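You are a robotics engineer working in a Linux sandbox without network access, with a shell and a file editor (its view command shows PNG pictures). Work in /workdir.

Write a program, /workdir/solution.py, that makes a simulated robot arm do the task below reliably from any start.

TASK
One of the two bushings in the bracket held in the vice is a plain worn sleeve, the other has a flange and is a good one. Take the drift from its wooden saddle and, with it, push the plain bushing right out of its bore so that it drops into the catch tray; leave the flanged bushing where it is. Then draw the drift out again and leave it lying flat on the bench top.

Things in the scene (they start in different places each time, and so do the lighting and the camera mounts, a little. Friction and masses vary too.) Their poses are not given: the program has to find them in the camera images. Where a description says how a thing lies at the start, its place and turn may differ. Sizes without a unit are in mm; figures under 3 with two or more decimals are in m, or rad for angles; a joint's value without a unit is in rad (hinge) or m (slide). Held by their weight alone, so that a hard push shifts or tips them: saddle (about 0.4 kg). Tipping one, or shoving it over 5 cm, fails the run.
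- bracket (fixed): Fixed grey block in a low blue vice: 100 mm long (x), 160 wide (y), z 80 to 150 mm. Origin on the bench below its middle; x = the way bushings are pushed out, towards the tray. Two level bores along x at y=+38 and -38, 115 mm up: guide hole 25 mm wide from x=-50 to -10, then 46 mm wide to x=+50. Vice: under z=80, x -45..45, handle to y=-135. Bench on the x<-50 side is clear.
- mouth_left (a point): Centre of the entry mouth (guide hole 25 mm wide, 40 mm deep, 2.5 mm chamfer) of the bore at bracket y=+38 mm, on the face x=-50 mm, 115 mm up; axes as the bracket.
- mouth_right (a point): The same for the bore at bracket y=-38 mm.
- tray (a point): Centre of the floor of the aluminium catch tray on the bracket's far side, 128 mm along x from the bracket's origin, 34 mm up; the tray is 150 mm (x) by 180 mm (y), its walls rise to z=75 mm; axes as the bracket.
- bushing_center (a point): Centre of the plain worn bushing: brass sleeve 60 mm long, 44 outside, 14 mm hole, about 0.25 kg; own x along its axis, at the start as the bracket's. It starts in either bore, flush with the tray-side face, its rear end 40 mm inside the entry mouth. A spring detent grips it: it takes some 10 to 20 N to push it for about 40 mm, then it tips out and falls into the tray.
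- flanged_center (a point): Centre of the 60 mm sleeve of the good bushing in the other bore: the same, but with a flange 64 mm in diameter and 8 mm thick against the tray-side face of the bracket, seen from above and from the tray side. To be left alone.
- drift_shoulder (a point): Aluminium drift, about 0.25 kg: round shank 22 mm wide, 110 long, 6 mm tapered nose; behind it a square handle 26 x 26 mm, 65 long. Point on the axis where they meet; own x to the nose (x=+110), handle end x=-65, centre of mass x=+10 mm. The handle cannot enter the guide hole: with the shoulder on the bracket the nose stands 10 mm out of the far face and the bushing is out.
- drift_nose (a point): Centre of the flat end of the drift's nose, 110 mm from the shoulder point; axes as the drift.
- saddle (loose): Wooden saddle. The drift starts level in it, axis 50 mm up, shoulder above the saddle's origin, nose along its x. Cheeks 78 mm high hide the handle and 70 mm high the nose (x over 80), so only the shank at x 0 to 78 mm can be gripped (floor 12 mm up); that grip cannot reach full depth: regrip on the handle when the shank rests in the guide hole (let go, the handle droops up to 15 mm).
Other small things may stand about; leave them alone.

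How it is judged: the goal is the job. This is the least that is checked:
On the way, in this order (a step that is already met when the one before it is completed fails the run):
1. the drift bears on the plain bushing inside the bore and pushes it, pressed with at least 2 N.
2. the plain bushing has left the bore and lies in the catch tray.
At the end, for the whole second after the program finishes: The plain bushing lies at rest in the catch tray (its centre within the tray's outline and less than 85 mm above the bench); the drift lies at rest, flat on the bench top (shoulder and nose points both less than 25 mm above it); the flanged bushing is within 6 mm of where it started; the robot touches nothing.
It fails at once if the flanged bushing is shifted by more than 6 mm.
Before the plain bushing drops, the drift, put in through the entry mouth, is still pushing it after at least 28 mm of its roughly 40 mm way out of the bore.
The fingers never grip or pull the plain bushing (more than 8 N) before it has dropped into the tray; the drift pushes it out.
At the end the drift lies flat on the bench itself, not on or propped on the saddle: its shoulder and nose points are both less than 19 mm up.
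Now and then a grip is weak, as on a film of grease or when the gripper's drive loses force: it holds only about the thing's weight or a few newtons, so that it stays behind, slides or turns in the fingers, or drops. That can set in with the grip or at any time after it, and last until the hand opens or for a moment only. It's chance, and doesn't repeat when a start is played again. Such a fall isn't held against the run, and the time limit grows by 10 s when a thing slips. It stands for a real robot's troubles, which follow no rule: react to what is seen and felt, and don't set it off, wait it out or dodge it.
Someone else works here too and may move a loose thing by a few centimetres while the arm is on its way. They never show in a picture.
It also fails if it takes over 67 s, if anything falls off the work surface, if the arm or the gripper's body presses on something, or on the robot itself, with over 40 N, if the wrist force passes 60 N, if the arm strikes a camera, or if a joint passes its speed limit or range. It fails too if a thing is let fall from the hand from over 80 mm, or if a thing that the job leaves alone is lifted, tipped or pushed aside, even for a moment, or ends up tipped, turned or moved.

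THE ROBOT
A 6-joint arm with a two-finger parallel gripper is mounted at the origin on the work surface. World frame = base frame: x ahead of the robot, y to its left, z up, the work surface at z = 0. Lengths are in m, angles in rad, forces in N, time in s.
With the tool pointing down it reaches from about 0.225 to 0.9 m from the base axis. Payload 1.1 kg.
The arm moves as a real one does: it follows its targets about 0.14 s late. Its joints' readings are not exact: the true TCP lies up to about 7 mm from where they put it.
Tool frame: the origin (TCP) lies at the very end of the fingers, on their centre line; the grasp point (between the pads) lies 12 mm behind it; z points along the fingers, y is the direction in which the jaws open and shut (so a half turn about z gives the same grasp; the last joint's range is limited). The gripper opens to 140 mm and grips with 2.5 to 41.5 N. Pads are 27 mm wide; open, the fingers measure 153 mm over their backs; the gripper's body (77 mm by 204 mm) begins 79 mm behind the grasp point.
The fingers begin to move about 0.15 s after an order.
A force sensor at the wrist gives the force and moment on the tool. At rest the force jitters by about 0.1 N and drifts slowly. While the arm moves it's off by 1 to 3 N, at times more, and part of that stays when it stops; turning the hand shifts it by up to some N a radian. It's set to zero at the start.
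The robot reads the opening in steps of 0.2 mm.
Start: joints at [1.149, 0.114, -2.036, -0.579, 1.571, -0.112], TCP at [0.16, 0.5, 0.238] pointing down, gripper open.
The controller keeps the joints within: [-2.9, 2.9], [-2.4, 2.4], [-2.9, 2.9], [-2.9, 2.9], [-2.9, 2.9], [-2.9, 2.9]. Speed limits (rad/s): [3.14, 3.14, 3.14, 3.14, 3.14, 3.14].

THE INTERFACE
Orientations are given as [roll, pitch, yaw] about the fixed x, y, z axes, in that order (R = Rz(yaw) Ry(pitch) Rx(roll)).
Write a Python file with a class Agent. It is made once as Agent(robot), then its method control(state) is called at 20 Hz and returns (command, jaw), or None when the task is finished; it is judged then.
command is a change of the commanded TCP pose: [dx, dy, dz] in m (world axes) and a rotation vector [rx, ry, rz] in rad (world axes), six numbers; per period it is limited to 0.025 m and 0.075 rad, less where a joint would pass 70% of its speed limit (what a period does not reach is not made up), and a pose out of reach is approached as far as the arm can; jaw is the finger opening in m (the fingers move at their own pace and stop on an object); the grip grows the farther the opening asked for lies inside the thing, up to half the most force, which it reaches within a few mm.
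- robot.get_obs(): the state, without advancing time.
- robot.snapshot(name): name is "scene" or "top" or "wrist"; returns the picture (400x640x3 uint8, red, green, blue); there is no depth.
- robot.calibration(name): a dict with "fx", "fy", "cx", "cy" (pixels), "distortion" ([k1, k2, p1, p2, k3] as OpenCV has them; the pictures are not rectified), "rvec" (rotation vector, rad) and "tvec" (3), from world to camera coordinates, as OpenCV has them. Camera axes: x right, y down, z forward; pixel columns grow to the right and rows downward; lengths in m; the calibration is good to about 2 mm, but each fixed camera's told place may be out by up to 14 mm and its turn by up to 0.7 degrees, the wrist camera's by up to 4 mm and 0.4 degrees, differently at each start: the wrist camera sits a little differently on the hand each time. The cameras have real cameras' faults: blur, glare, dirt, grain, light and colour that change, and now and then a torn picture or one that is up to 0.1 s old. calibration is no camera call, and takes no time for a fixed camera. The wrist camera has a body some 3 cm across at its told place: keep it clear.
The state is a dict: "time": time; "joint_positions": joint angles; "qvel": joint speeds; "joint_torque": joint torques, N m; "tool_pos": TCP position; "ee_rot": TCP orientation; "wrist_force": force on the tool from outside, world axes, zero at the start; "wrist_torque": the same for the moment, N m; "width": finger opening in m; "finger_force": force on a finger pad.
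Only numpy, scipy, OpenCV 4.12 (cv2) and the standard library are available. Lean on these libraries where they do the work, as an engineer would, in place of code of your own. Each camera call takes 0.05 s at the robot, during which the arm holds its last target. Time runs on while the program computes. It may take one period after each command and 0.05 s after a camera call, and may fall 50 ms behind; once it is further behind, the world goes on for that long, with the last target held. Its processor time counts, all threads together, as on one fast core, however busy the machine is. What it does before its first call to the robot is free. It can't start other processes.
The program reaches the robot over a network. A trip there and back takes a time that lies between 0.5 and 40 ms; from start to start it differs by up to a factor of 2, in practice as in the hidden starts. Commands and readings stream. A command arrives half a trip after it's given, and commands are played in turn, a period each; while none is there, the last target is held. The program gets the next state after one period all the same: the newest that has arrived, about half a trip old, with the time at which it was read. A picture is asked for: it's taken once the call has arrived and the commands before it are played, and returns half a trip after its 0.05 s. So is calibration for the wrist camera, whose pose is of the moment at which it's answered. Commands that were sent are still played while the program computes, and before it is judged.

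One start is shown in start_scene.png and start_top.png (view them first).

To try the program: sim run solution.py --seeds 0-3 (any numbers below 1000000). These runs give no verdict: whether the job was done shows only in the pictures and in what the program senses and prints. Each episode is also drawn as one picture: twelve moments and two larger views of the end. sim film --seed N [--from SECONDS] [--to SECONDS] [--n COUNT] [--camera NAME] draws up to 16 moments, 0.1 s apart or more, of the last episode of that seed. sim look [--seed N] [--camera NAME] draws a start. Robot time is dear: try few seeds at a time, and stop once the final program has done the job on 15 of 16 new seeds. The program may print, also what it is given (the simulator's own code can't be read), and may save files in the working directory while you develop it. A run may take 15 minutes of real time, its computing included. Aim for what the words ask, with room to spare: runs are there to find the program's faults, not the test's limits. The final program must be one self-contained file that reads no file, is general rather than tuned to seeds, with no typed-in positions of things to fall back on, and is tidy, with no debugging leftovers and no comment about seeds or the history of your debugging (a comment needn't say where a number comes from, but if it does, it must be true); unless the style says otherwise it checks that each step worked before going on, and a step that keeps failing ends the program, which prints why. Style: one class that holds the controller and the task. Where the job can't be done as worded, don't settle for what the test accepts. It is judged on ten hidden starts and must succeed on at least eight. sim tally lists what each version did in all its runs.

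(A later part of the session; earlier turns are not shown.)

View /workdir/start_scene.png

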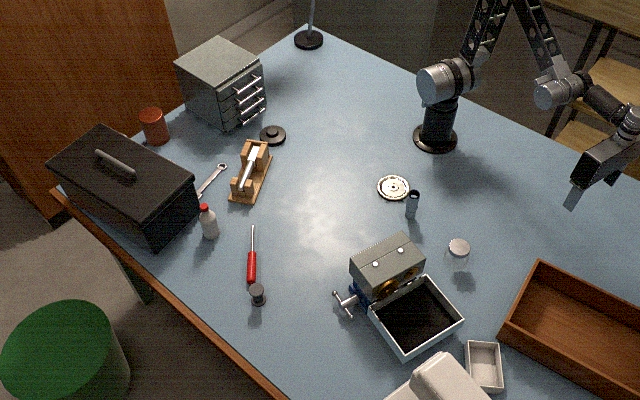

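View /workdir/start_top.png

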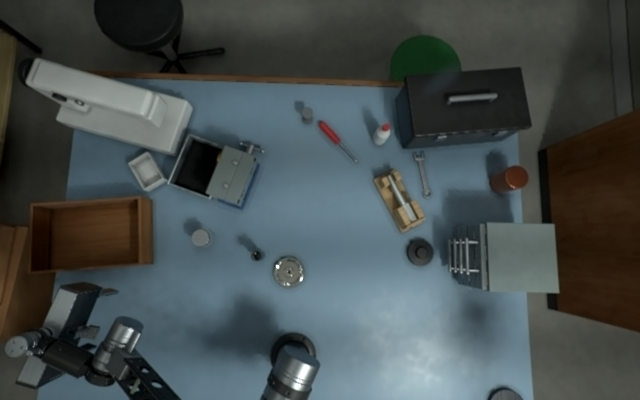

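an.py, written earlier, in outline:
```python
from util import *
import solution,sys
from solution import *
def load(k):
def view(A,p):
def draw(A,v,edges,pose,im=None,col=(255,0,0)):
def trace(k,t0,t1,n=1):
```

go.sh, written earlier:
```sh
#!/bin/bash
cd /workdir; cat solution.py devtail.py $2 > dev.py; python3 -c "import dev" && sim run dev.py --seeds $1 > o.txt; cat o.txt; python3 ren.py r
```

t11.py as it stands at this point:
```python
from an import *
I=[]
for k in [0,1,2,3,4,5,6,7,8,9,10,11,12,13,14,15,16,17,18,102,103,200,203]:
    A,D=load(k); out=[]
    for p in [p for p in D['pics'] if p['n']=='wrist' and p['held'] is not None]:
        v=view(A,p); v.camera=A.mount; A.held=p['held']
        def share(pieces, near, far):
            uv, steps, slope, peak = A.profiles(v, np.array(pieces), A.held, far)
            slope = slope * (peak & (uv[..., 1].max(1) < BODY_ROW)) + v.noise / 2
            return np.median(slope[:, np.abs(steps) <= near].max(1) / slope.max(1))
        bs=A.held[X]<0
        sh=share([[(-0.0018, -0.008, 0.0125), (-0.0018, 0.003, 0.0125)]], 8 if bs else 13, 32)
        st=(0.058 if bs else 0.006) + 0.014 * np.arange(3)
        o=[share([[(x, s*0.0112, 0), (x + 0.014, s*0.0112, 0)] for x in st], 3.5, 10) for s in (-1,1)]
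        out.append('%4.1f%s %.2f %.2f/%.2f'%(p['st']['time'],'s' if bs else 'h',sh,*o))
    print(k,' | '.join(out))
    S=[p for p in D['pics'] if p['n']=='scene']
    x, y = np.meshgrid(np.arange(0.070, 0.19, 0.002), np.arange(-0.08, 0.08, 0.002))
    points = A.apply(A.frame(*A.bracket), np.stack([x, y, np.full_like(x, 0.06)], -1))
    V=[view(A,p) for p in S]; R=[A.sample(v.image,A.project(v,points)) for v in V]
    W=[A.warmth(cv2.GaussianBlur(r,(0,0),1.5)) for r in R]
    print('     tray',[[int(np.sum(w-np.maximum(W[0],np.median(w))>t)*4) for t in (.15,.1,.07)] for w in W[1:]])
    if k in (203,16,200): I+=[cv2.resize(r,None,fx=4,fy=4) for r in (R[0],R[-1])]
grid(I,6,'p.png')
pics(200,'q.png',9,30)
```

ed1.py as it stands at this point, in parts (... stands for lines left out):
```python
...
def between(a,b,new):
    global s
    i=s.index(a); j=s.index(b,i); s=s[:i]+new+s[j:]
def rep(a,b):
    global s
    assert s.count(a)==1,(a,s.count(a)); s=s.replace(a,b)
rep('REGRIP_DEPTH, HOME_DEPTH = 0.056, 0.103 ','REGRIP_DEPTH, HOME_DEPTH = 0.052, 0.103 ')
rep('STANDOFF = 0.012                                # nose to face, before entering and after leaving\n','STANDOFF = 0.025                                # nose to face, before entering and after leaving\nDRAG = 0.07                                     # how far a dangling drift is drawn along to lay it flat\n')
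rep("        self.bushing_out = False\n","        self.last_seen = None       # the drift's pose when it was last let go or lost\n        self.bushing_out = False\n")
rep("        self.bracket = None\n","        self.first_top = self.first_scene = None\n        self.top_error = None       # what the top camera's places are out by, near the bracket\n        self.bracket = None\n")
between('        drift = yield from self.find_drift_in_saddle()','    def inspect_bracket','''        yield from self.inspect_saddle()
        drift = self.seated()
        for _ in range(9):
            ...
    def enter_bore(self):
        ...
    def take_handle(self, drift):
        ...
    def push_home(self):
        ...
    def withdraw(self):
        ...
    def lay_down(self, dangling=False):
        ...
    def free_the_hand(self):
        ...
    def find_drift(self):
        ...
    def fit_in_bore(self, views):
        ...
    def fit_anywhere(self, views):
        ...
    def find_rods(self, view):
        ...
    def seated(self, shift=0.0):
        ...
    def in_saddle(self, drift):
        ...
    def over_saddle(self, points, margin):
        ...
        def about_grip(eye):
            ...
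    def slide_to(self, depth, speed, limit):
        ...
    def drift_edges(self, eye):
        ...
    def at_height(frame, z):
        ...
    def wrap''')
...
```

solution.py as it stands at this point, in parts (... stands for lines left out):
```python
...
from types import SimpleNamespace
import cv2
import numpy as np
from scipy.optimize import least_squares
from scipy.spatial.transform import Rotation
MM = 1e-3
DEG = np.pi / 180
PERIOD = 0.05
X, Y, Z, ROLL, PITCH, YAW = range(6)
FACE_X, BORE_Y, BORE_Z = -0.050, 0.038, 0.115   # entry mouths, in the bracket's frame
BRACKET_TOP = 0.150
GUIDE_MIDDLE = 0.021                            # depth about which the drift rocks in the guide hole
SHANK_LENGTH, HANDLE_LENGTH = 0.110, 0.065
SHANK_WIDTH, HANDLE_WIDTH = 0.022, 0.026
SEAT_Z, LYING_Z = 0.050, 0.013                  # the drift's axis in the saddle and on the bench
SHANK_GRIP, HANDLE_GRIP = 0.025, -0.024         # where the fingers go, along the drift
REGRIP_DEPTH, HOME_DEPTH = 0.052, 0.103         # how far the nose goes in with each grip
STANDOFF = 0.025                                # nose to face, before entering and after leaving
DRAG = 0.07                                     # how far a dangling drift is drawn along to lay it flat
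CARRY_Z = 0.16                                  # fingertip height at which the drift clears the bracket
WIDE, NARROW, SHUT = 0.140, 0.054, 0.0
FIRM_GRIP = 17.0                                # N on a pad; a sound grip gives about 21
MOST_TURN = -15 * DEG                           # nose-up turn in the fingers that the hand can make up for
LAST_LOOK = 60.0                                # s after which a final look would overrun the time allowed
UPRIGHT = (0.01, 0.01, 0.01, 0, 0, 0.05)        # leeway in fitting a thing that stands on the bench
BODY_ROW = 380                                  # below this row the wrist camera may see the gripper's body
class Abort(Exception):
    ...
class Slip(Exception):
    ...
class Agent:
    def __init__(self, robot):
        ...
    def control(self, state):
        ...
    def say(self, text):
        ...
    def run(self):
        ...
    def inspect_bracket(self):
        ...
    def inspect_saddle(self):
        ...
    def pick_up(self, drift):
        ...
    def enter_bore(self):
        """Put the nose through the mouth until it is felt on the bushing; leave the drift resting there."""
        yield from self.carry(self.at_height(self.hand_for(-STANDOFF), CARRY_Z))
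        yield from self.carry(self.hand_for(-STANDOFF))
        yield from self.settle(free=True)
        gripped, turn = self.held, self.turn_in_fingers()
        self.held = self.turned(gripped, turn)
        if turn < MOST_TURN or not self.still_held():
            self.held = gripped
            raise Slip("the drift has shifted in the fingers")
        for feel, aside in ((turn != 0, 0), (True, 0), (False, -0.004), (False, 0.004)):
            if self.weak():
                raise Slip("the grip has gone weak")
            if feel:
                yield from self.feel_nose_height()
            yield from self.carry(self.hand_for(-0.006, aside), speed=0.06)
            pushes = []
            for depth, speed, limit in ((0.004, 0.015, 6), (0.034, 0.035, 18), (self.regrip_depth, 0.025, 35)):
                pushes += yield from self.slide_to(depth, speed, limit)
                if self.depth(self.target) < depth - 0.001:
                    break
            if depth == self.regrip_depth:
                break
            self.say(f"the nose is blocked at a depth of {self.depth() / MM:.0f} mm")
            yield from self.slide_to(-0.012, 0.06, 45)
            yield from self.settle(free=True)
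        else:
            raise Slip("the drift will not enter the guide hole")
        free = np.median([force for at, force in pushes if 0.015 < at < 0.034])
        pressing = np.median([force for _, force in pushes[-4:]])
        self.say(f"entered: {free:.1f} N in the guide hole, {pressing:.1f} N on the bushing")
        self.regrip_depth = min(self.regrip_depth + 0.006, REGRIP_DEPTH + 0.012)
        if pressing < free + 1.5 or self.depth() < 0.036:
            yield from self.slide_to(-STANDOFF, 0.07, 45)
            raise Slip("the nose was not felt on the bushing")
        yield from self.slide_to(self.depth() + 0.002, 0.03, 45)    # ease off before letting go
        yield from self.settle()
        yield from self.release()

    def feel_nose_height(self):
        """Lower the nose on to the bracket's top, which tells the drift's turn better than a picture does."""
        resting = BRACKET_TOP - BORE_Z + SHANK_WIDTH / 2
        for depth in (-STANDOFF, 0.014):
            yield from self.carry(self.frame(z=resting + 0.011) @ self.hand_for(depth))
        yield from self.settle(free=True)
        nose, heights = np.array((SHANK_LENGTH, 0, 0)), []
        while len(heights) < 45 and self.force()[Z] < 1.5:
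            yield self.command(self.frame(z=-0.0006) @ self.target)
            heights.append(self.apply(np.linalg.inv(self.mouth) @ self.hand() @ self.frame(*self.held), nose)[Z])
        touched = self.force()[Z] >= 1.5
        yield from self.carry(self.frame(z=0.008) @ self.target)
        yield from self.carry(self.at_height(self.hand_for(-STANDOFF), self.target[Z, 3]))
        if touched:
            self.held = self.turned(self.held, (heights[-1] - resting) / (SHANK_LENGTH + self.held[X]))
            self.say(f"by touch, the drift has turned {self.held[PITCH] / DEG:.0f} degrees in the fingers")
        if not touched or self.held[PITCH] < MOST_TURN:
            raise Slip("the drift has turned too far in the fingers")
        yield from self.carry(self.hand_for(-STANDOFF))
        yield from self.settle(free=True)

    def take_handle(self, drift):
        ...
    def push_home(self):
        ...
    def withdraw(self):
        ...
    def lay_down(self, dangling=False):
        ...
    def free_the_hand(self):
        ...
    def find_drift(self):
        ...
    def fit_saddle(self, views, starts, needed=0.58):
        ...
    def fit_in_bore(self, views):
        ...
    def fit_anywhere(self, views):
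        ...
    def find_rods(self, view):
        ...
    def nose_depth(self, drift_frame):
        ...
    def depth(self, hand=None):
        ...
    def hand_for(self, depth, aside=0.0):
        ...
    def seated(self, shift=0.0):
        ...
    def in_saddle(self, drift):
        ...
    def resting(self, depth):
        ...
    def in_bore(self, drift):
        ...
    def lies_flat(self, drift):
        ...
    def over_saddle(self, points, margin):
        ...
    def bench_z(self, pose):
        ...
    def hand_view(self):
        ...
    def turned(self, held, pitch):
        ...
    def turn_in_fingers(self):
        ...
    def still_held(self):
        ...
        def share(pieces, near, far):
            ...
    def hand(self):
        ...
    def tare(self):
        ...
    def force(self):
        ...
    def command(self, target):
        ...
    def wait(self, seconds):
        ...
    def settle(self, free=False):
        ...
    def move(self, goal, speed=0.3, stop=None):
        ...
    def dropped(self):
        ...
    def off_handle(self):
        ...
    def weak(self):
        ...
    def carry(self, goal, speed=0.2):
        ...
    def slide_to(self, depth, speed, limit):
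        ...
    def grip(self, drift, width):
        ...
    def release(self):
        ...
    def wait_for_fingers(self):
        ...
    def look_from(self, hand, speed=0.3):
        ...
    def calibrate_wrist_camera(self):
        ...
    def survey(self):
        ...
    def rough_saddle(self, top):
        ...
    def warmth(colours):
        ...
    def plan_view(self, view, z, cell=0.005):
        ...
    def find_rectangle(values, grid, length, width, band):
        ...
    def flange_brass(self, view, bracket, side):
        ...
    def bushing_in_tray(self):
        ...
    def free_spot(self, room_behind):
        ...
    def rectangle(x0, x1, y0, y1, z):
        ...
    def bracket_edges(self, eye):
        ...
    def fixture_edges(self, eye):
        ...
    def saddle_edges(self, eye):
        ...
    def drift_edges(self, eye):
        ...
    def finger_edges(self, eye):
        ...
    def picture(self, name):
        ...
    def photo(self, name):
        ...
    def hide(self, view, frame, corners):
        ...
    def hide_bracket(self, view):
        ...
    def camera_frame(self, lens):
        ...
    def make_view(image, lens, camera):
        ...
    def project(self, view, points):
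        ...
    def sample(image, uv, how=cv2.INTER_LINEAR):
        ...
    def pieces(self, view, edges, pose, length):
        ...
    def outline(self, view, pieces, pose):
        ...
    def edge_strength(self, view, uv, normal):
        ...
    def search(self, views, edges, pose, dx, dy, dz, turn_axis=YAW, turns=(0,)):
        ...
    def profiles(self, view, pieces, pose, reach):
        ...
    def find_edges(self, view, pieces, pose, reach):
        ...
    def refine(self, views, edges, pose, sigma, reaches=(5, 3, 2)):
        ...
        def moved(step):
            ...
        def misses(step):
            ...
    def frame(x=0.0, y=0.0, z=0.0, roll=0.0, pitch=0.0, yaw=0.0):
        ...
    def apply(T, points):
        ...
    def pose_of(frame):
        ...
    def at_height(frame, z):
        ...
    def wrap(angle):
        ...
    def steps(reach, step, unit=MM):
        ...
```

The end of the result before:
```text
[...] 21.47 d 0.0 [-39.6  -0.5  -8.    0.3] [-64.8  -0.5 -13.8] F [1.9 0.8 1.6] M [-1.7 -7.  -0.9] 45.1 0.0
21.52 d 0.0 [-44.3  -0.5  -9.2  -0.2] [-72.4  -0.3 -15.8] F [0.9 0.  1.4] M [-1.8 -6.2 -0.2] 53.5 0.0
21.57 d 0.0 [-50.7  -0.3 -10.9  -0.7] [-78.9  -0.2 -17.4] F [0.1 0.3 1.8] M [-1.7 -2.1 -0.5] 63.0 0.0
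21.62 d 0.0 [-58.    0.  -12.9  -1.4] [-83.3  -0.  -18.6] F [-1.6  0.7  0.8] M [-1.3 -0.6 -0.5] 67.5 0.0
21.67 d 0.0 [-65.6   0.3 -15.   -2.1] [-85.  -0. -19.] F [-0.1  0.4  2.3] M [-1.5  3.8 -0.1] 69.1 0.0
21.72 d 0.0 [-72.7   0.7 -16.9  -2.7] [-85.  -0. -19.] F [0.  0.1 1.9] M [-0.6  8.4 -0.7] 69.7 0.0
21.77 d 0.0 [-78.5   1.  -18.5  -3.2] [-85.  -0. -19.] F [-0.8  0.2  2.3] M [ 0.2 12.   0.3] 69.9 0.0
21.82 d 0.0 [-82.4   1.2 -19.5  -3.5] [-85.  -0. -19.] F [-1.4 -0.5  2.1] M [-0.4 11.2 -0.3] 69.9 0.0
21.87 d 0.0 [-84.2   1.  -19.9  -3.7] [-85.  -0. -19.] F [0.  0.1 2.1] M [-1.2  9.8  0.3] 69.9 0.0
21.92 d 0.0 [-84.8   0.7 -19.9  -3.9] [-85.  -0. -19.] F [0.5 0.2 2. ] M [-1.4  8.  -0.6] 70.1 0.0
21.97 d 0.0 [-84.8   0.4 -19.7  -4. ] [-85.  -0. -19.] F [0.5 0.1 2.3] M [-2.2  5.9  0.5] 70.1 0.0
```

```bash
cd /workdir; sed -i 's/for k in \[0,1.*\]:/for k in [203]:/; s/(.15,.1,.07)/(.1,.08,.06,.05,.04)/; s/^pics.*//' t11.py; python3 t11.py
python3 - <<'E'
s=open('/workdir/solution.py').read()
old=s[s.index("        nose, heights = np.array"):s.index("        yield from self.carry(self.frame(z=0.008)")]
new='''        for _ in range(45):
            yield self.command(self.frame(z=-0.0006) @ self.target)
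            touched = self.force()[Z] > 2
            if touched:
                break
        height = self.apply(np.linalg.inv(self.mouth) @ self.hand() @ self.frame(*self.held), (SHANK_LENGTH, 0, 0))[Z]
'''
s=s.replace(old,new).replace("(heights[-1] - resting)","(height - resting)")
open('/workdir/solution.py','w').write(s)
E
cat > fake_B.py <<'E'
Dev=Agent
class Agent(Dev):
    n=0
    def turn_in_fingers(s):
        s.say('picture says %.0f'%(Dev.turn_in_fingers(s)/DEG)); return 0.0
    def enter_bore(s):
        if s.n==0:
            s.n=1
            # turn the drift for real by pressing the nose on the bracket
            yield from s.carry(s.at_height(s.hand_for(-STANDOFF), CARRY_Z))
            yield from s.carry(s.at_height(s.hand_for(0.014), CARRY_Z))
            yield from s.move(s.frame(z=0.046-0.016)@s.hand_for(0.014),0.03)
            yield from s.wait(0.2)
            yield from s.move(s.at_height(s.hand_for(0.014), CARRY_Z),0.1)
        yield from Dev.enter_bore(s)
E
./go.sh 201 fake_B.py
```

View /workdir/p.png

```text
203 10.3s 1.00 1.00/0.67 | 11.0s 1.00 1.00/1.00 | 14.7s 1.00 1.00/1.00 | 31.9h 1.00 0.35/0.04
     tray [[0, 72, 576, 848, 1116], [0, 64, 556, 840, 1100], [0, 16, 152, 320, 620]]
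seed 201: ran (63.11 s, 1.62 s of it while the program computed)
  peaks (forces smoothed over 0.04 s; joint_speed as a share of its limit): {'wrist_N': 22.13, 'joint_speed': 0.32}
  printed:
      4.2 s  bracket: edge support 0.94, flange left 0.10, right 0.32
     10.2 s  gripped: 21.4 mm, 21 N
     16.6 s  picture says 0
     18.2 s  the nose is blocked at a depth of 1 mm
     22.7 s  trouble: the drift has turned too far in the fingers
     31.1 s  the drift is at [486. -50.  16.] mm (score 0.81)
     34.9 s  gripped: 21.4 mm, 21 N
     35.8 s  trouble: the drift fell from the fingers
     38.9 s  the drift is at [489. -51.  16.] mm (score 0.81)
     42.6 s  gripped: 21.4 mm, 21 N
     45.4 s  picture says 0
     48.2 s  entered: 0.1 N in the guide hole, 5.1 N on the bushing
     49.8 s  the drift is 49 mm into the bore (score 0.66)
     50.6 s  gripped: 27.7 mm, 20 N
     53.2 s  pushed from 49 to 103 mm with up to 6 N
     61.2 s  the drift is at [479. -69.  16.] mm (score 0.82)
     61.2 s  done: the bushing is in the tray, and the drift lies flat on the bench
    d/v_1799216873786_19069.pkl [0.5899 0.1127 0.0036 0.     0.     1.2028] [ 0.4394 -0.4066  0.0032  0.      0.     -0.2009]
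seed 201 drawn, picture: /workdir/pics/film_69_201.png
1 run
```

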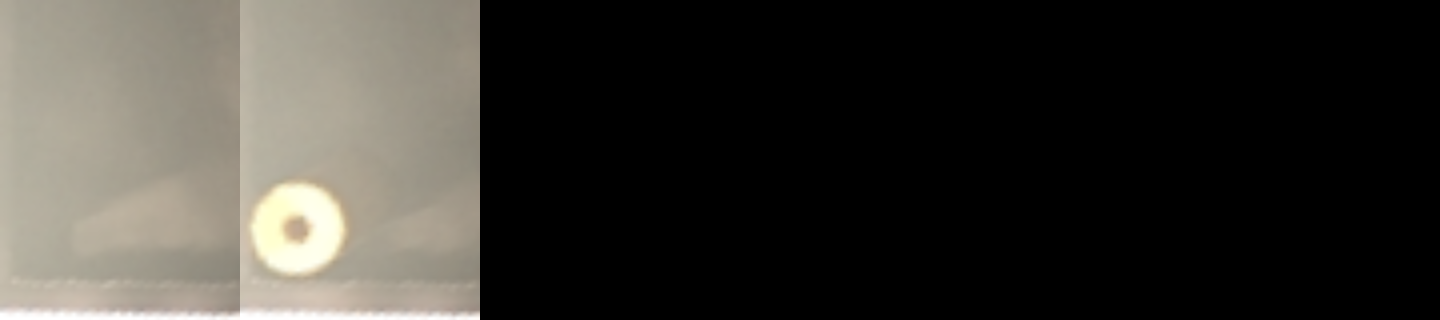

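```bash
cd /workdir; python3 -c "
from an import *
trace(201,13.8,23,2)
pics(201,'p.png',9,46,5)"
```

View /workdir/p.png

```text
13.82 d -26.3 [-112.    -0.1   41.6   -0.1] [-98.3  -0.   41.4] F [ 0.9  0.1 -3.1] M [-1.  -6.   0.2] 21.4 20.7
13.92 d -21.5 [-107.1    0.3   41.8   -0.1] [-84.    0.   41.4] F [-0.5  0.9 -3.7] M [1.6 3.8 1.1] 21.4 20.7
14.02 d -10.9 [-96.6  -0.5  42.3  -0.1] [-73.3  -0.   41.4] F [-0.2  1.3 -3.1] M [-1.8 -0.1  0. ] 21.4 20.7
14.12 d 2.1 [-83.5  -0.6  42.1  -0.1] [-71.6  -0.   41.1] F [ 0.5  1.  -3.9] M [-1.2 -8.7  0.1] 21.4 20.7
14.22 d 11.2 [-74.4  -0.5  41.8  -0.1] [-71.6  -0.   39.1] F [ 0.5  0.2 -3.5] M [ -0.1 -12.7   0.2] 21.4 20.7
14.32 d 13.8 [-71.8  -0.   40.9  -0.1] [-71.6  -0.   35.6] F [ 0.3  0.4 -2.4] M [ 1.3 -8.1 -0.9] 21.4 20.7
14.42 d 14.3 [-71.4  -1.   39.6  -0.1] [-71.6  -0.   31.5] F [ 0.2 -0.2 -2.2] M [-2.7 -4.7  0.2] 21.4 20.7
14.52 d 14.3 [-71.3  -1.1  36.3  -0.1] [-71.6  -0.   27.4] F [ 0.1  0.6 -2.5] M [-2.  -4.8 -0.4] 21.4 20.7
14.62 d 14.4 [-71.2  -1.3  32.5  -0.1] [-71.6  -0.   23.9] F [-0.1  0.3  0.3] M [  6.5 -13.1   1.6] 21.4 20.7
14.72 d 14.3 [-71.3  -1.2  28.5  -0.1] [-71.6  -0.   21.9] F [-0.4  0.5  0.2] M [-3.2 -6.8 -0.8] 21.4 20.7
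14.82 d 14.3 [-71.4  -1.   24.9  -0.1] [-71.6  -0.   21.6] F [-0.5  0.4  0.3] M [-13.6 -16.2  -5.1] 21.6 20.8
14.92 d 14.2 [-71.4  -0.7  22.8  -0.1] [-71.6  -0.   21.6] F [ 0.3  0.4 -0.3] M [ -9.7 -19.9  -3. ] 21.6 20.7
15.02 d 14.2 [-71.4  -0.7  22.4  -0.1] [-71.6  -0.   23.1] F [-0.2  0.1  0.6] M [ -9.8 -19.   -4. ] 21.6 20.8
15.12 d 14.2 [-71.4  -0.7  22.4  -0.1] [-71.6  -0.   31.5] F [-0.2 -0.1  0.6] M [-10.8 -19.4  -3.3] 21.6 20.7
15.22 d 13.7 [-71.9   0.9  23.5  -0. ] [-71.6  -0.   39.9] F [-0.2  0.1 -2.2] M [-3.4 -8.7 -3. ] 21.6 20.7
15.32 d 13.4 [-72.2   2.   30.1   0.1] [-73.3  -0.   41.4] F [-0.2 -0.1 -3.5] M [-0.1 -2.  -1.2] 21.6 20.7
15.42 d 13.9 [-71.7   0.1  39.1  -0.1] [-84.    0.   41.4] F [ 1.  -0.6 -1.5] M [-3.1 -6.6 -0.8] 21.6 20.7
15.52 d 10.9 [-74.8  -0.7  42.2  -0.1] [-98.3  -0.   41.4] F [ 1.   0.2 -2.4] M [ -2.1 -12.9   0.3] 21.6 20.7
15.62 d 0.4 [-85.3  -0.6  42.1  -0.1] [-109.    -0.    41.4] F [ 1.2 -0.5 -2.1] M [-1.9 -7.7 -0.8] 21.6 20.7
15.72 d -13.1 [-98.7   0.1  41.4  -0. ] [-110.6   -0.    39.7] F [ 0.1 -0.4 -2.8] M [-0.7  0.1 -1. ] 21.6 20.7
15.82 d -22.2 [-107.8   -0.2   41.5   -0. ] [-110.6   -0.    28.5] F [-1.1  0.2 -3.5] M [-0.7  5.6  0.1] 21.6 20.7
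15.92 d -24.6 [-110.3   -1.3   39.2   -0.1] [-110.6   -0.    12.4] F [ 1.   0.6 -2.4] M [-1.2 -1.1 -0.9] 21.6 20.7
16.02 d -24.8 [-110.4   -1.6   28.4   -0.1] [-110.6   -0.    -2.1] F [ 0.8  1.5 -2.5] M [-1.1 -4.3  0.2] 21.6 20.7
16.12 d -24.9 [-110.6   -0.9   12.5   -0.1] [-110.6   -0.    -8.4] F [ 0.3 -0.  -3.1] M [-1.5 -4.9  0.2] 21.6 20.7
16.22 d -25.1 [-110.8    0.2   -1.4   -0. ] [-110.6   -0.    -8.4] F [ 0.3  0.1 -4.7] M [-1.1 -3.3  0.9] 21.6 20.7
16.32 d -25.2 [-110.9    0.6   -7.6   -0. ] [-110.6   -0.    -8.4] F [-0.3  0.4 -3.4] M [ 1.5 -5.1 -0.5] 21.6 20.7
16.42 d -25.0 [-110.6   -0.4   -7.6   -0.1] [-110.6   -0.    -8.4] F [ 0.3 -0.  -2.7] M [-2.  -3.8 -2.5] 21.6 20.7
16.88 d -24.9 [-110.5   -0.7   -7.4   -0.1] [-106.8   -0.4   -7.7] F [-0.  -0.1  0. ] M [-1.  -1.9 -0.3] 21.6 20.7
16.98 d -24.6 [-110.3   -0.5   -7.7   -0.1] [-99.1  -0.2  -8. ] F [-0.6 -0.8 -0.2] M [-2.5  1.9  0.1] 21.6 20.7
17.08 d -20.6 [-106.3    0.2   -8.5   -0.1] [-92.7  -0.   -8.3] F [-0.7 -0.  -0.8] M [0.3 0.9 0.5] 21.6 20.7
17.18 d -13.5 [-99.1   0.2  -8.8  -0.1] [-90.9  -0.   -8.4] F [0.3 0.4 0. ] M [-1.  -6.  -1.4] 21.6 20.7
17.28 d -7.8 [-93.4   0.2  -9.   -0.1] [-89.5  -0.   -8.4] F [0.1 0.4 0.5] M [-2.  -8.7 -0.3] 21.6 20.7
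17.38 d -5.2 [-90.8   0.3  -9.   -0.1] [-88.1  -0.   -8.4] F [-0.2  0.7 -0.2] M [-1.2 -7.1  0.1] 21.6 20.7
17.48 d -3.6 [-89.3   0.3  -8.9  -0.1] [-86.6  -0.   -8.4] F [ 0.   0.6 -0.4] M [-1.1 -4.2 -0.2] 21.6 20.7
17.58 d -2.2 [-87.9   0.2  -8.9  -0.1] [-85.2  -0.   -8.4] F [-0.  -0.2  0.4] M [-1.  -3.6  0.4] 21.6 20.7
17.68 d -0.8 [-86.5   0.2  -8.9  -0.1] [-83.8  -0.   -8.4] F [-0.3 -0.3  0.1] M [-2.5 -4.6  1.4] 21.6 20.7
17.78 d -0.1 [-85.8   0.2  -9.    0.1] [-82.4  -0.   -8.4] F [-3.4 -0.2 -0. ] M [-0.8 58.5  2.2] 21.6 20.7
17.88 d 0.1 [-85.6   0.2  -9.3   0.2] [-80.   -0.   -8.4] F [-7.7 -0.1  0.4] M [  0.5 134.3   4.6] 21.6 20.7
17.98 d 0.2 [-85.5   0.2  -9.6   0.4] [-76.6  -0.   -8.4] F [-11.6  -0.1   0.3] M [  3.4 204.6   6.6] 21.6 20.8
18.08 d 0.5 [-85.3   0.3 -10.1   0.7] [-73.3  -0.   -8.4] F [-17.2   0.4  -0.3] M [ -2.5 325.1   8. ] 21.6 20.8
18.18 d 1.0 [-84.8   0.5 -11.    1.1] [-87.5  -0.   -8.4] F [-22.9  -0.6  -1.3] M [-14.8 440.    6.9] 21.6 20.7
18.28 d 0.8 [-84.9   0.5 -11.    0.6] [-92.6  -0.   -8.4] F [-8.2 -0.7 -1.3] M [-14.5 160.   -1.4] 21.6 20.7
18.38 d -1.1 [-86.7  -0.1  -9.6  -0.1] [-97.6  -0.   -8.4] F [-0.7  0.3 -0.5] M [-4.8 -3.  -0.1] 21.6 20.7
18.48 d -5.8 [-91.4  -0.   -9.   -0.1] [-97.6  -0.   -8.4] F [-0.3 -0.1 -0.1] M [-2.5 -4.5 -0.1] 21.6 20.8
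18.58 d -9.7 [-95.3   0.3  -9.   -0.1] [-97.6  -0.   -8.4] F [-0.6 -0.4  0.2] M [-0.2  0.   0. ] 21.6 20.7
18.68 d -11.0 [-96.6   0.3  -8.9  -0.1] [-97.    0.3  -7.3] F [0. 0. 0.] M [-1.4 -3.9  0.2] 21.6 20.7
18.78 d -11.4 [-97.    0.2  -8.7  -0.1] [-99.6   0.2   3.5] F [ 0.4  0.2 -0.5] M [-0.9 -3.9 -0.4] 21.6 20.7
18.88 d -12.8 [-98.4   1.3  -6.1  -0. ] [-103.6    0.1   19.8] F [-0.5  0.3 -1.6] M [-0.9 -6.  -1.1] 21.6 20.7
18.98 d -15.7 [-101.3    1.9    4.2    0. ] [-107.6    0.1   36.2] F [-0.4 -0.5 -0. ] M [-1.5 -6.6 -0.9] 21.6 20.7
19.08 d -19.3 [-104.9    1.    20.5   -0. ] [-110.2    0.    47. ] F [ 0.8 -1.  -0. ] M [-2.3 -4.   0.6] 21.6 20.7
19.18 d -22.8 [-108.4    0.1   36.5   -0. ] [-109.    -0.    48.6] F [ 0.2  1.1 -0.7] M [-1.5 -3.4  1.1] 21.6 20.7
19.28 d -24.8 [-110.4   -0.5   46.7   -0.1] [-98.3  -0.   48.6] F [-0.9  0.3  0.6] M [-1.6  2.8 -0.4] 21.6 20.7
19.38 d -22.5 [-108.1   -0.3   48.8   -0. ] [-84.    0.   48.6] F [-1.3  0.6  0. ] M [0.7 7.6 0.3] 21.6 20.7
19.48 d -12.5 [-98.2  -0.1  48.6  -0. ] [-73.3  -0.   48.6] F [ 0.2 -0.1  0.8] M [-1.7 -0.3 -0.4] 21.6 20.7
19.58 d 0.7 [-84.9  -0.1  48.3   0. ] [-71.6  -0.   48.6] F [1.4 0.3 1.2] M [-1.5 -7.9  0.5] 21.6 20.7
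19.68 d 10.1 [-75.6   0.   48.1  -0. ] [-71.6  -0.   48.6] F [ 0.9 -0.   0.8] M [ -1.6 -13.6   0.3] 21.6 20.7
19.78 d 12.8 [-72.8   0.2  48.2  -0. ] [-71.6  -0.   48.6] F [0.3 0.2 0.2] M [-0.  -8.   0.3] 21.6 20.7
19.88 d 13.0 [-72.6   0.2  48.3  -0. ] [-72.6   0.2  47.7] F [0. 0. 0.] M [-0.9 -5.1 -0.6] 21.6 20.7
19.98 d 13.0 [-72.6   0.1  48.3  -0. ] [-72.6   0.2  46.5] F [-0.2  0.2 -0.2] M [ 0.6 -4.8  0.2] 21.6 20.7
20.08 d 13.0 [-72.6   0.1  48.   -0. ] [-72.6   0.2  45.3] F [-0.6  0.4 -0.5] M [-0.5 -4.1 -1.4] 21.6 20.7
20.18 d 13.3 [-72.4  -0.7  47.4  -0. ] [-72.6   0.2  44.1] F [-0.4 -0.2 -0. ] M [-2.3 -4.5  0.3] 21.6 20.7
20.28 d 13.2 [-72.4  -0.6  46.1  -0. ] [-72.6   0.2  42.9] F [-0.6  0.1  0.1] M [-2.2 -3.4 -1.3] 21.6 20.7
20.38 d 13.2 [-72.5  -0.3  44.5  -0. ] [-72.6   0.2  41.7] F [-0.5 -0.  -0.1] M [-1.1 -4.2  0.2] 21.6 20.7
20.48 d 13.1 [-72.5  -0.2  43.2  -0. ] [-72.6   0.2  40.5] F [-0.2  0.2 -0.2] M [-0.1 -3.9  0.2] 21.6 20.7
20.58 d 13.1 [-72.5  -0.1  42.   -0. ] [-72.6   0.2  39.3] F [-0.2 -0.3  0.2] M [-0.8 -4.8 -0.4] 21.6 20.7
20.68 d 13.1 [-72.5  -0.1  40.8  -0. ] [-72.6   0.2  38.1] F [-0.1  0.1  0.1] M [-0.2 -3.6 -1.2] 21.6 20.7
20.78 d 13.1 [-72.5  -0.1  39.5  -0. ] [-72.6   0.2  36.9] F [-0.1 -0.2 -0. ] M [-0.1 -3.2  1. ] 21.6 20.8
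20.88 d 13.1 [-72.6  -0.1  38.3  -0. ] [-72.6   0.2  35.7] F [-0.3 -0.1 -0.1] M [-1.9 -4.4 -0.8] 21.6 20.7
20.98 d 13.1 [-72.6  -0.1  37.1  -0. ] [-72.6   0.2  34.5] F [-0.  -0.  -0.6] M [ 1.  -3.7  0.1] 21.6 20.7
21.08 d 13.1 [-72.6  -0.1  35.9  -0. ] [-72.6   0.2  33.3] F [-0.5 -0.3 -0.5] M [-1.5 -5.3 -1. ] 21.6 20.7
21.18 d 13.1 [-72.6  -0.1  34.7  -0. ] [-72.6   0.2  32.1] F [-0.3 -0.1 -0.2] M [-0.9 -4.2 -0.8] 21.6 20.7
21.28 d 13.1 [-72.6  -0.1  33.5  -0. ] [-72.6   0.2  30.9] F [-0.5  0.   0. ] M [-0.7 -6.2 -1.9] 21.6 20.7
21.38 d 13.1 [-72.6  -0.1  32.3  -0. ] [-72.6   0.2  29.7] F [-0.5 -0.3 -0.3] M [-0.8 -4.7 -0.6] 21.6 20.7
21.48 d 13.1 [-72.6  -0.1  31.1  -0. ] [-72.6   0.2  28.5] F [-0.5 -0.4 -0.5] M [-0.3 -3.4 -0.9] 21.6 20.7
21.58 d 13.1 [-72.6  -0.1  29.9  -0. ] [-72.6   0.2  27.3] F [-0.3  0.3 -0.1] M [-1.4 -3.1 -0.6] 21.6 20.7
21.68 d 13.1 [-72.6  -0.1  28.7  -0. ] [-72.6   0.2  26.1] F [-0.4  0.8 -0.1] M [-0.2 -4.5  0.4] 21.6 20.7
21.78 d 13.1 [-72.6  -0.1  27.5  -0. ] [-72.6   0.2  24.9] F [-0.1 -0.1 -0.6] M [-0.8 -3.3 -2.7] 21.6 20.7
21.88 d 13.1 [-72.6  -0.1  26.3  -0. ] [-72.6   0.2  23.7] F [0.4 0.  0. ] M [-1.3 -2.1 -1.7] 21.6 20.7
21.98 d 13.1 [-72.6  -0.1  25.1  -0. ] [-72.6   0.2  22.5] F [ 0.2 -0.2 -0.2] M [ 0.  -3.3  1. ] 21.6 20.7
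22.08 d 13.1 [-72.6  -0.1  23.9  -0. ] [-72.6   0.2  21.3] F [-0.1 -0.  -0.3] M [-1.5 -4.2 -0.4] 21.6 20.7
22.18 d 13.1 [-72.6  -0.1  22.7  -0. ] [-72.6   0.2  25.3] F [-0.3  0.3 -0.2] M [-0.9 -4.1  0.3] 21.6 20.7
22.28 d 13.0 [-72.6   0.   22.3  -0. ] [-72.6   0.2  29.3] F [ 0.1 -0.3 -0.1] M [-7.2 -6.8 -0.2] 21.6 20.7
22.38 d 12.7 [-72.9   1.2  24.4   0. ] [-78.6   0.1  29.3] F [-0.2  1.1 -1. ] M [ 2.6 -2.9  0.1] 21.6 20.7
22.48 d 12.0 [-73.7   0.2  28.5  -0. ] [-91.6   0.1  29.3] F [ 0.5 -0.1  0.2] M [ -2.7 -12.9   0.4] 21.6 20.7
22.58 d 5.2 [-80.4  -1.   30.2  -0. ] [-104.7    0.    29.3] F [0.3 0.4 0.3] M [ -4.5 -11.8   0.2] 21.6 20.7
22.68 d -7.3 [-92.9  -0.3  29.7  -0. ] [-110.6   -0.    29.3] F [0.2 1.2 0.2] M [-0.2 -3.4 -1.4] 21.6 20.7
22.78 d -19.0 [-104.7   -0.2   29.6   -0. ] [-116.6    0.1   29.3] F [-1.2  0.6  0.2] M [-0.1  3.6  0.6] 21.6 20.7
22.88 d -25.5 [-111.2   -0.3   29.7   -0. ] [-131.4    0.5   29.3] F [-0.6  0.5  0.7] M [-2.5 -5.8 -2. ] 21.6 20.7
22.98 d -33.7 [-119.3   -0.2   29.6   -0. ] [-150.6    1.    29.3] F [ 0.5 -0.9 -0.5] M [ -3.1 -12.   -0.1] 21.6 20.7
```

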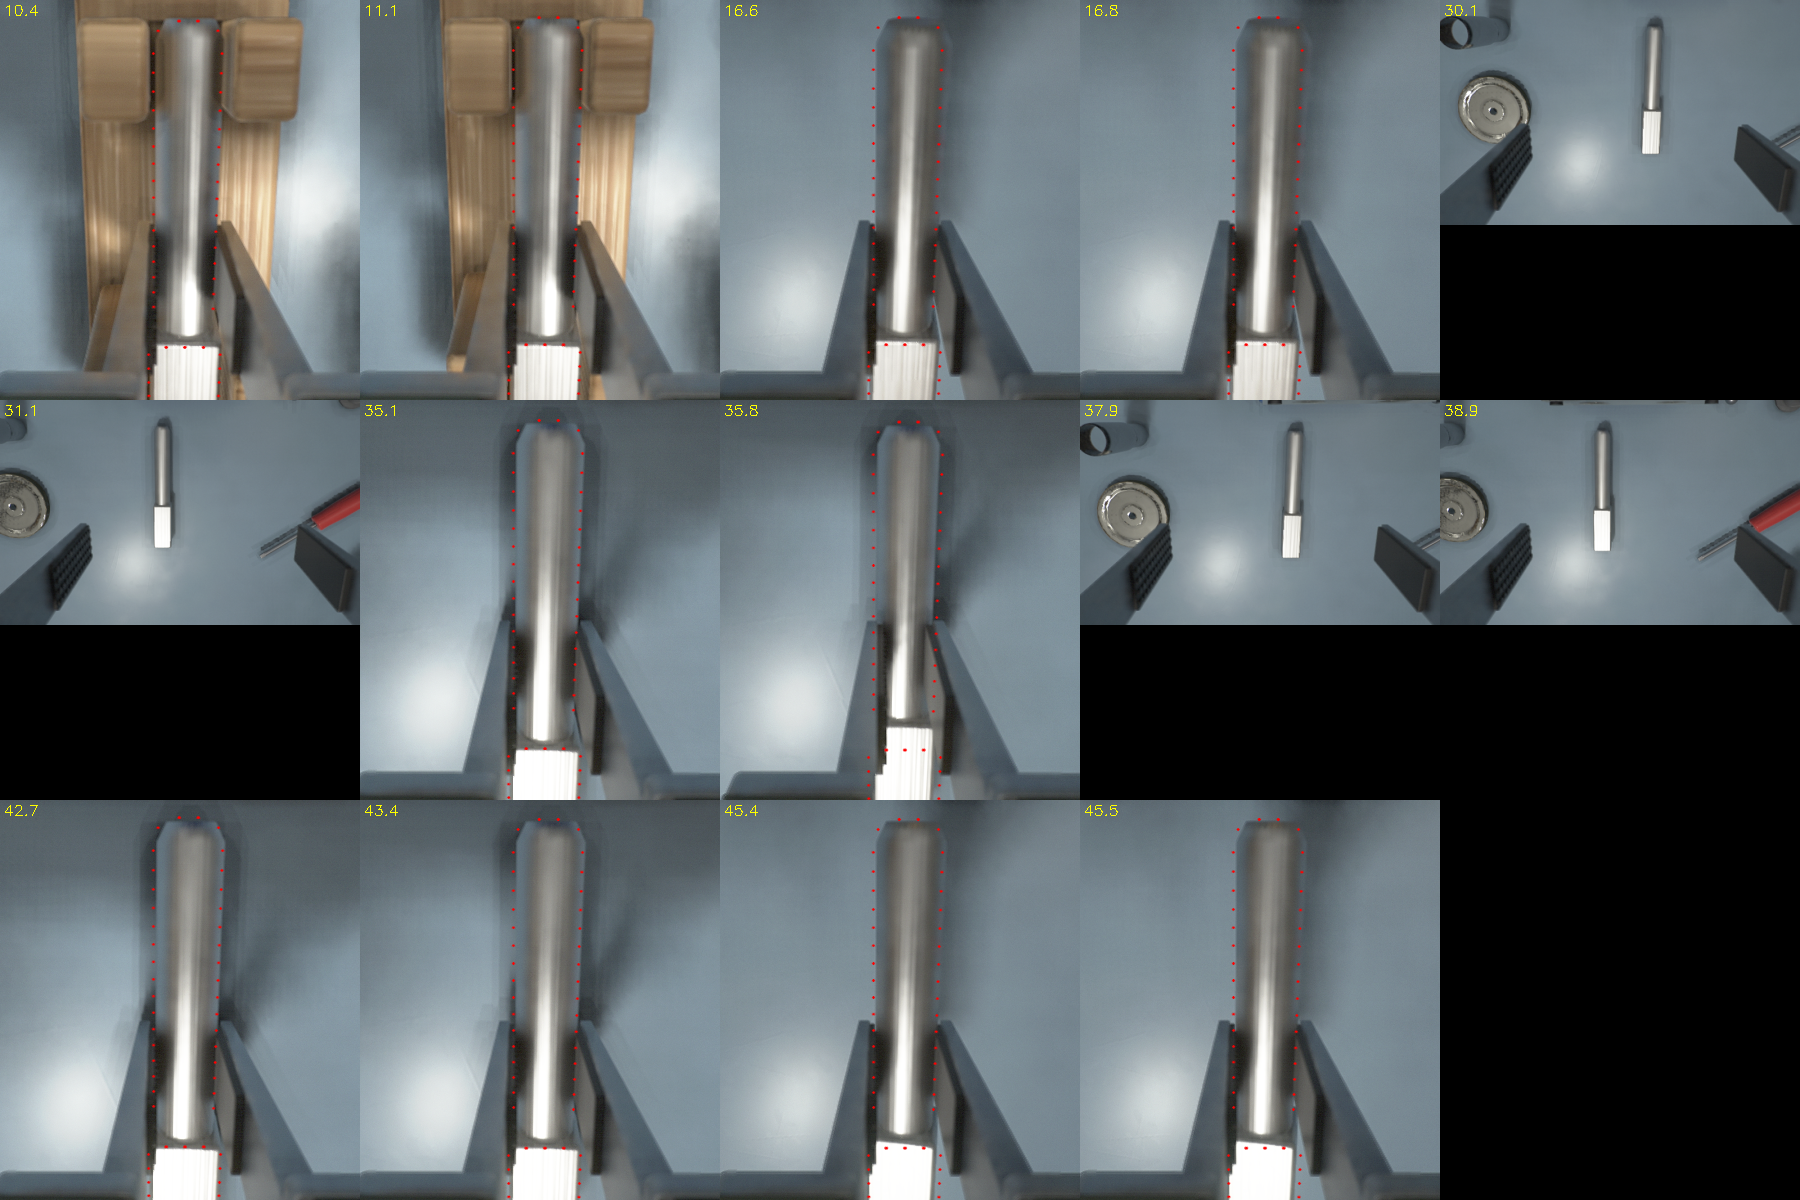

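```bash
cd /workdir; cat > ed12.py <<'E'
exec(open('ed1.py').read().split("rep('REGRIP")[0])
between("        for _ in range(45):","        yield from self.carry(self.hand_for(-STANDOFF))\n        yield from self.settle(free=True)\n\n    def take_handle",'''        for _ in range(65):
            yield self.command(self.frame(z=-0.0007) @ self.target)
            nose = self.apply(np.linalg.inv(self.mouth) @ self.hand() @ self.frame(*self.held), (SHANK_LENGTH, 0, 0))
            felt = self.turned(self.held, (nose[Z] - resting) / (SHANK_LENGTH + self.held[X]))
            if self.force()[Z] > 1.4 or felt[PITCH] < MOST_TURN:
                break
        yield from self.carry(self.frame(z=0.008) @ self.target)
        yield from self.carry(self.at_height(self.hand_for(-STANDOFF), self.target[Z, 3]))
        if felt[PITCH] < MOST_TURN:
            raise Slip("the drift has turned too far in the fingers")
        self.held = felt
        self.say(f"by touch, the drift has turned {felt[PITCH] / DEG:.0f} degrees in the fingers")
''')
open('solution.py','w').write(s)
E
python3 ed12.py; sed -n 192,255p solution.py; ./go.sh 201,9 fake_B.py
```

```text
    def enter_bore(self):
        """Put the nose through the mouth until it is felt on the bushing; leave the drift resting there."""
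        yield from self.carry(self.at_height(self.hand_for(-STANDOFF), CARRY_Z))
        yield from self.carry(self.hand_for(-STANDOFF))
        yield from self.settle(free=True)
        gripped, turn = self.held, self.turn_in_fingers()
        self.held = self.turned(gripped, turn)
        if turn < MOST_TURN or not self.still_held():
            self.held = gripped
            raise Slip("the drift has shifted in the fingers")
        for feel, aside in ((turn != 0, 0), (True, 0), (False, -0.004), (False, 0.004)):
            if self.weak():
                raise Slip("the grip has gone weak")
            if feel:
                yield from self.feel_nose_height()
            yield from self.carry(self.hand_for(-0.006, aside), speed=0.06)
            pushes = []
            for depth, speed, limit in ((0.004, 0.015, 6), (0.034, 0.035, 18), (self.regrip_depth, 0.025, 35)):
                pushes += yield from self.slide_to(depth, speed, limit)
                if self.depth(self.target) < depth - 0.001:
                    break
            if depth == self.regrip_depth:
                break
            self.say(f"the nose is blocked at a depth of {self.depth() / MM:.0f} mm")
            yield from self.slide_to(-0.012, 0.06, 45)
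            yield from self.settle(free=True)
        else:
            raise Slip("the drift will not enter the guide hole")
        free = np.median([force for at, force in pushes if 0.015 < at < 0.034])
        pressing = np.median([force for _, force in pushes[-4:]])
        self.say(f"entered: {free:.1f} N in the guide hole, {pressing:.1f} N on the bushing")
        self.regrip_depth = min(self.regrip_depth + 0.006, REGRIP_DEPTH + 0.012)
        if pressing < free + 1.5 or self.depth() < 0.036:
            yield from self.slide_to(-STANDOFF, 0.07, 45)
            raise Slip("the nose was not felt on the bushing")
        yield from self.slide_to(self.depth() + 0.002, 0.03, 45)    # ease off before letting go
        yield from self.settle()
        yield from self.release()

    def feel_nose_height(self):
        """Lower the nose on to the bracket's top, which tells the drift's turn better than a picture does."""
        resting = BRACKET_TOP - BORE_Z + SHANK_WIDTH / 2
        for depth in (-STANDOFF, 0.014):
            yield from self.carry(self.frame(z=resting + 0.011) @ self.hand_for(depth))
        yield from self.settle(free=True)
        for _ in range(65):
            yield self.command(self.frame(z=-0.0007) @ self.target)
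            nose = self.apply(np.linalg.inv(self.mouth) @ self.hand() @ self.frame(*self.held), (SHANK_LENGTH, 0, 0))
            felt = self.turned(self.held, (nose[Z] - resting) / (SHANK_LENGTH + self.held[X]))
            if self.force()[Z] > 1.4 or felt[PITCH] < MOST_TURN:
                break
        yield from self.carry(self.frame(z=0.008) @ self.target)
        yield from self.carry(self.at_height(self.hand_for(-STANDOFF), self.target[Z, 3]))
        if felt[PITCH] < MOST_TURN:
            raise Slip("the drift has turned too far in the fingers")
        self.held = felt
        self.say(f"by touch, the drift has turned {felt[PITCH] / DEG:.0f} degrees in the fingers")
        yield from self.carry(self.hand_for(-STANDOFF))
        yield from self.settle(free=True)

    def take_handle(self, drift):
        """Grip the handle of the drift resting in the guide hole and raise it level."""
        grasp = self.frame(*drift) @ self.frame(HANDLE_GRIP, 0, -0.011)
        if self.target[Z, 3] > CARRY_Z:
seed 201: ran (40.99 s, 0.9 s of it while the program computed)
  peaks (forces smoothed over 0.04 s; joint_speed as a share of its limit): {'wrist_N': 22.07, 'joint_speed': 0.32}
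  printed:
      4.2 s  bracket: edge support 0.92, flange left 0.10, right 0.33
     10.3 s  gripped: 21.4 mm, 21 N
     16.7 s  picture says 0
     18.3 s  the nose is blocked at a depth of 1 mm
     22.8 s  by touch, the drift has turned -11 degrees in the fingers
     26.2 s  entered: 0.3 N in the guide hole, 5.6 N on the bushing
     27.8 s  the drift is 49 mm into the bore (score 0.74)
     28.7 s  gripped: 25.9 mm, 21 N
     31.2 s  pushed from 48 to 103 mm with up to 6 N
     39.2 s  the drift is at [478. -69.  16.] mm (score 0.81)
     39.2 s  done: the bushing is in the tray, and the drift lies flat on the bench
    d/v_1799216954264_23776.pkl [0.5899 0.1127 0.0036 0.     0.     1.2029] [ 0.4394 -0.4066  0.0032  0.      0.     -0.201 ]
seed 9: ran (40.92 s, 0.98 s of it while the program computed)
  peaks (forces smoothed over 0.04 s; joint_speed as a share of its limit): {'wrist_N': 20.62, 'joint_speed': 0.29}
  printed:
      4.7 s  bracket: edge support 0.76, flange left 0.08, right 0.29
     10.4 s  gripped: 21.4 mm, 21 N
     16.3 s  picture says -9
     17.8 s  the nose is blocked at a depth of 0 mm
     22.2 s  by touch, the drift has turned -11 degrees in the fingers
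     25.7 s  entered: 0.2 N in the guide hole, 5.6 N on the bushing
     27.3 s  the drift is 51 mm into the bore (score 0.68)
     28.2 s  gripped: 25.9 mm, 21 N
     30.7 s  pushed from 51 to 103 mm with up to 5 N
     39.1 s  the drift is at [ 493. -130.   16.] mm (score 0.77)
     39.1 s  done: the bushing is in the tray, and the drift lies flat on the bench
    d/v_1799216955313_23777.pkl [0.665  0.0602 0.0043 0.     0.     1.3196] [ 0.4885 -0.3579  0.0036  0.      0.      0.2422]
seed 9 drawn, picture: /workdir/pics/film_71_9.png
seed 201 drawn, picture: /workdir/pics/film_71_201.png
2 run
```

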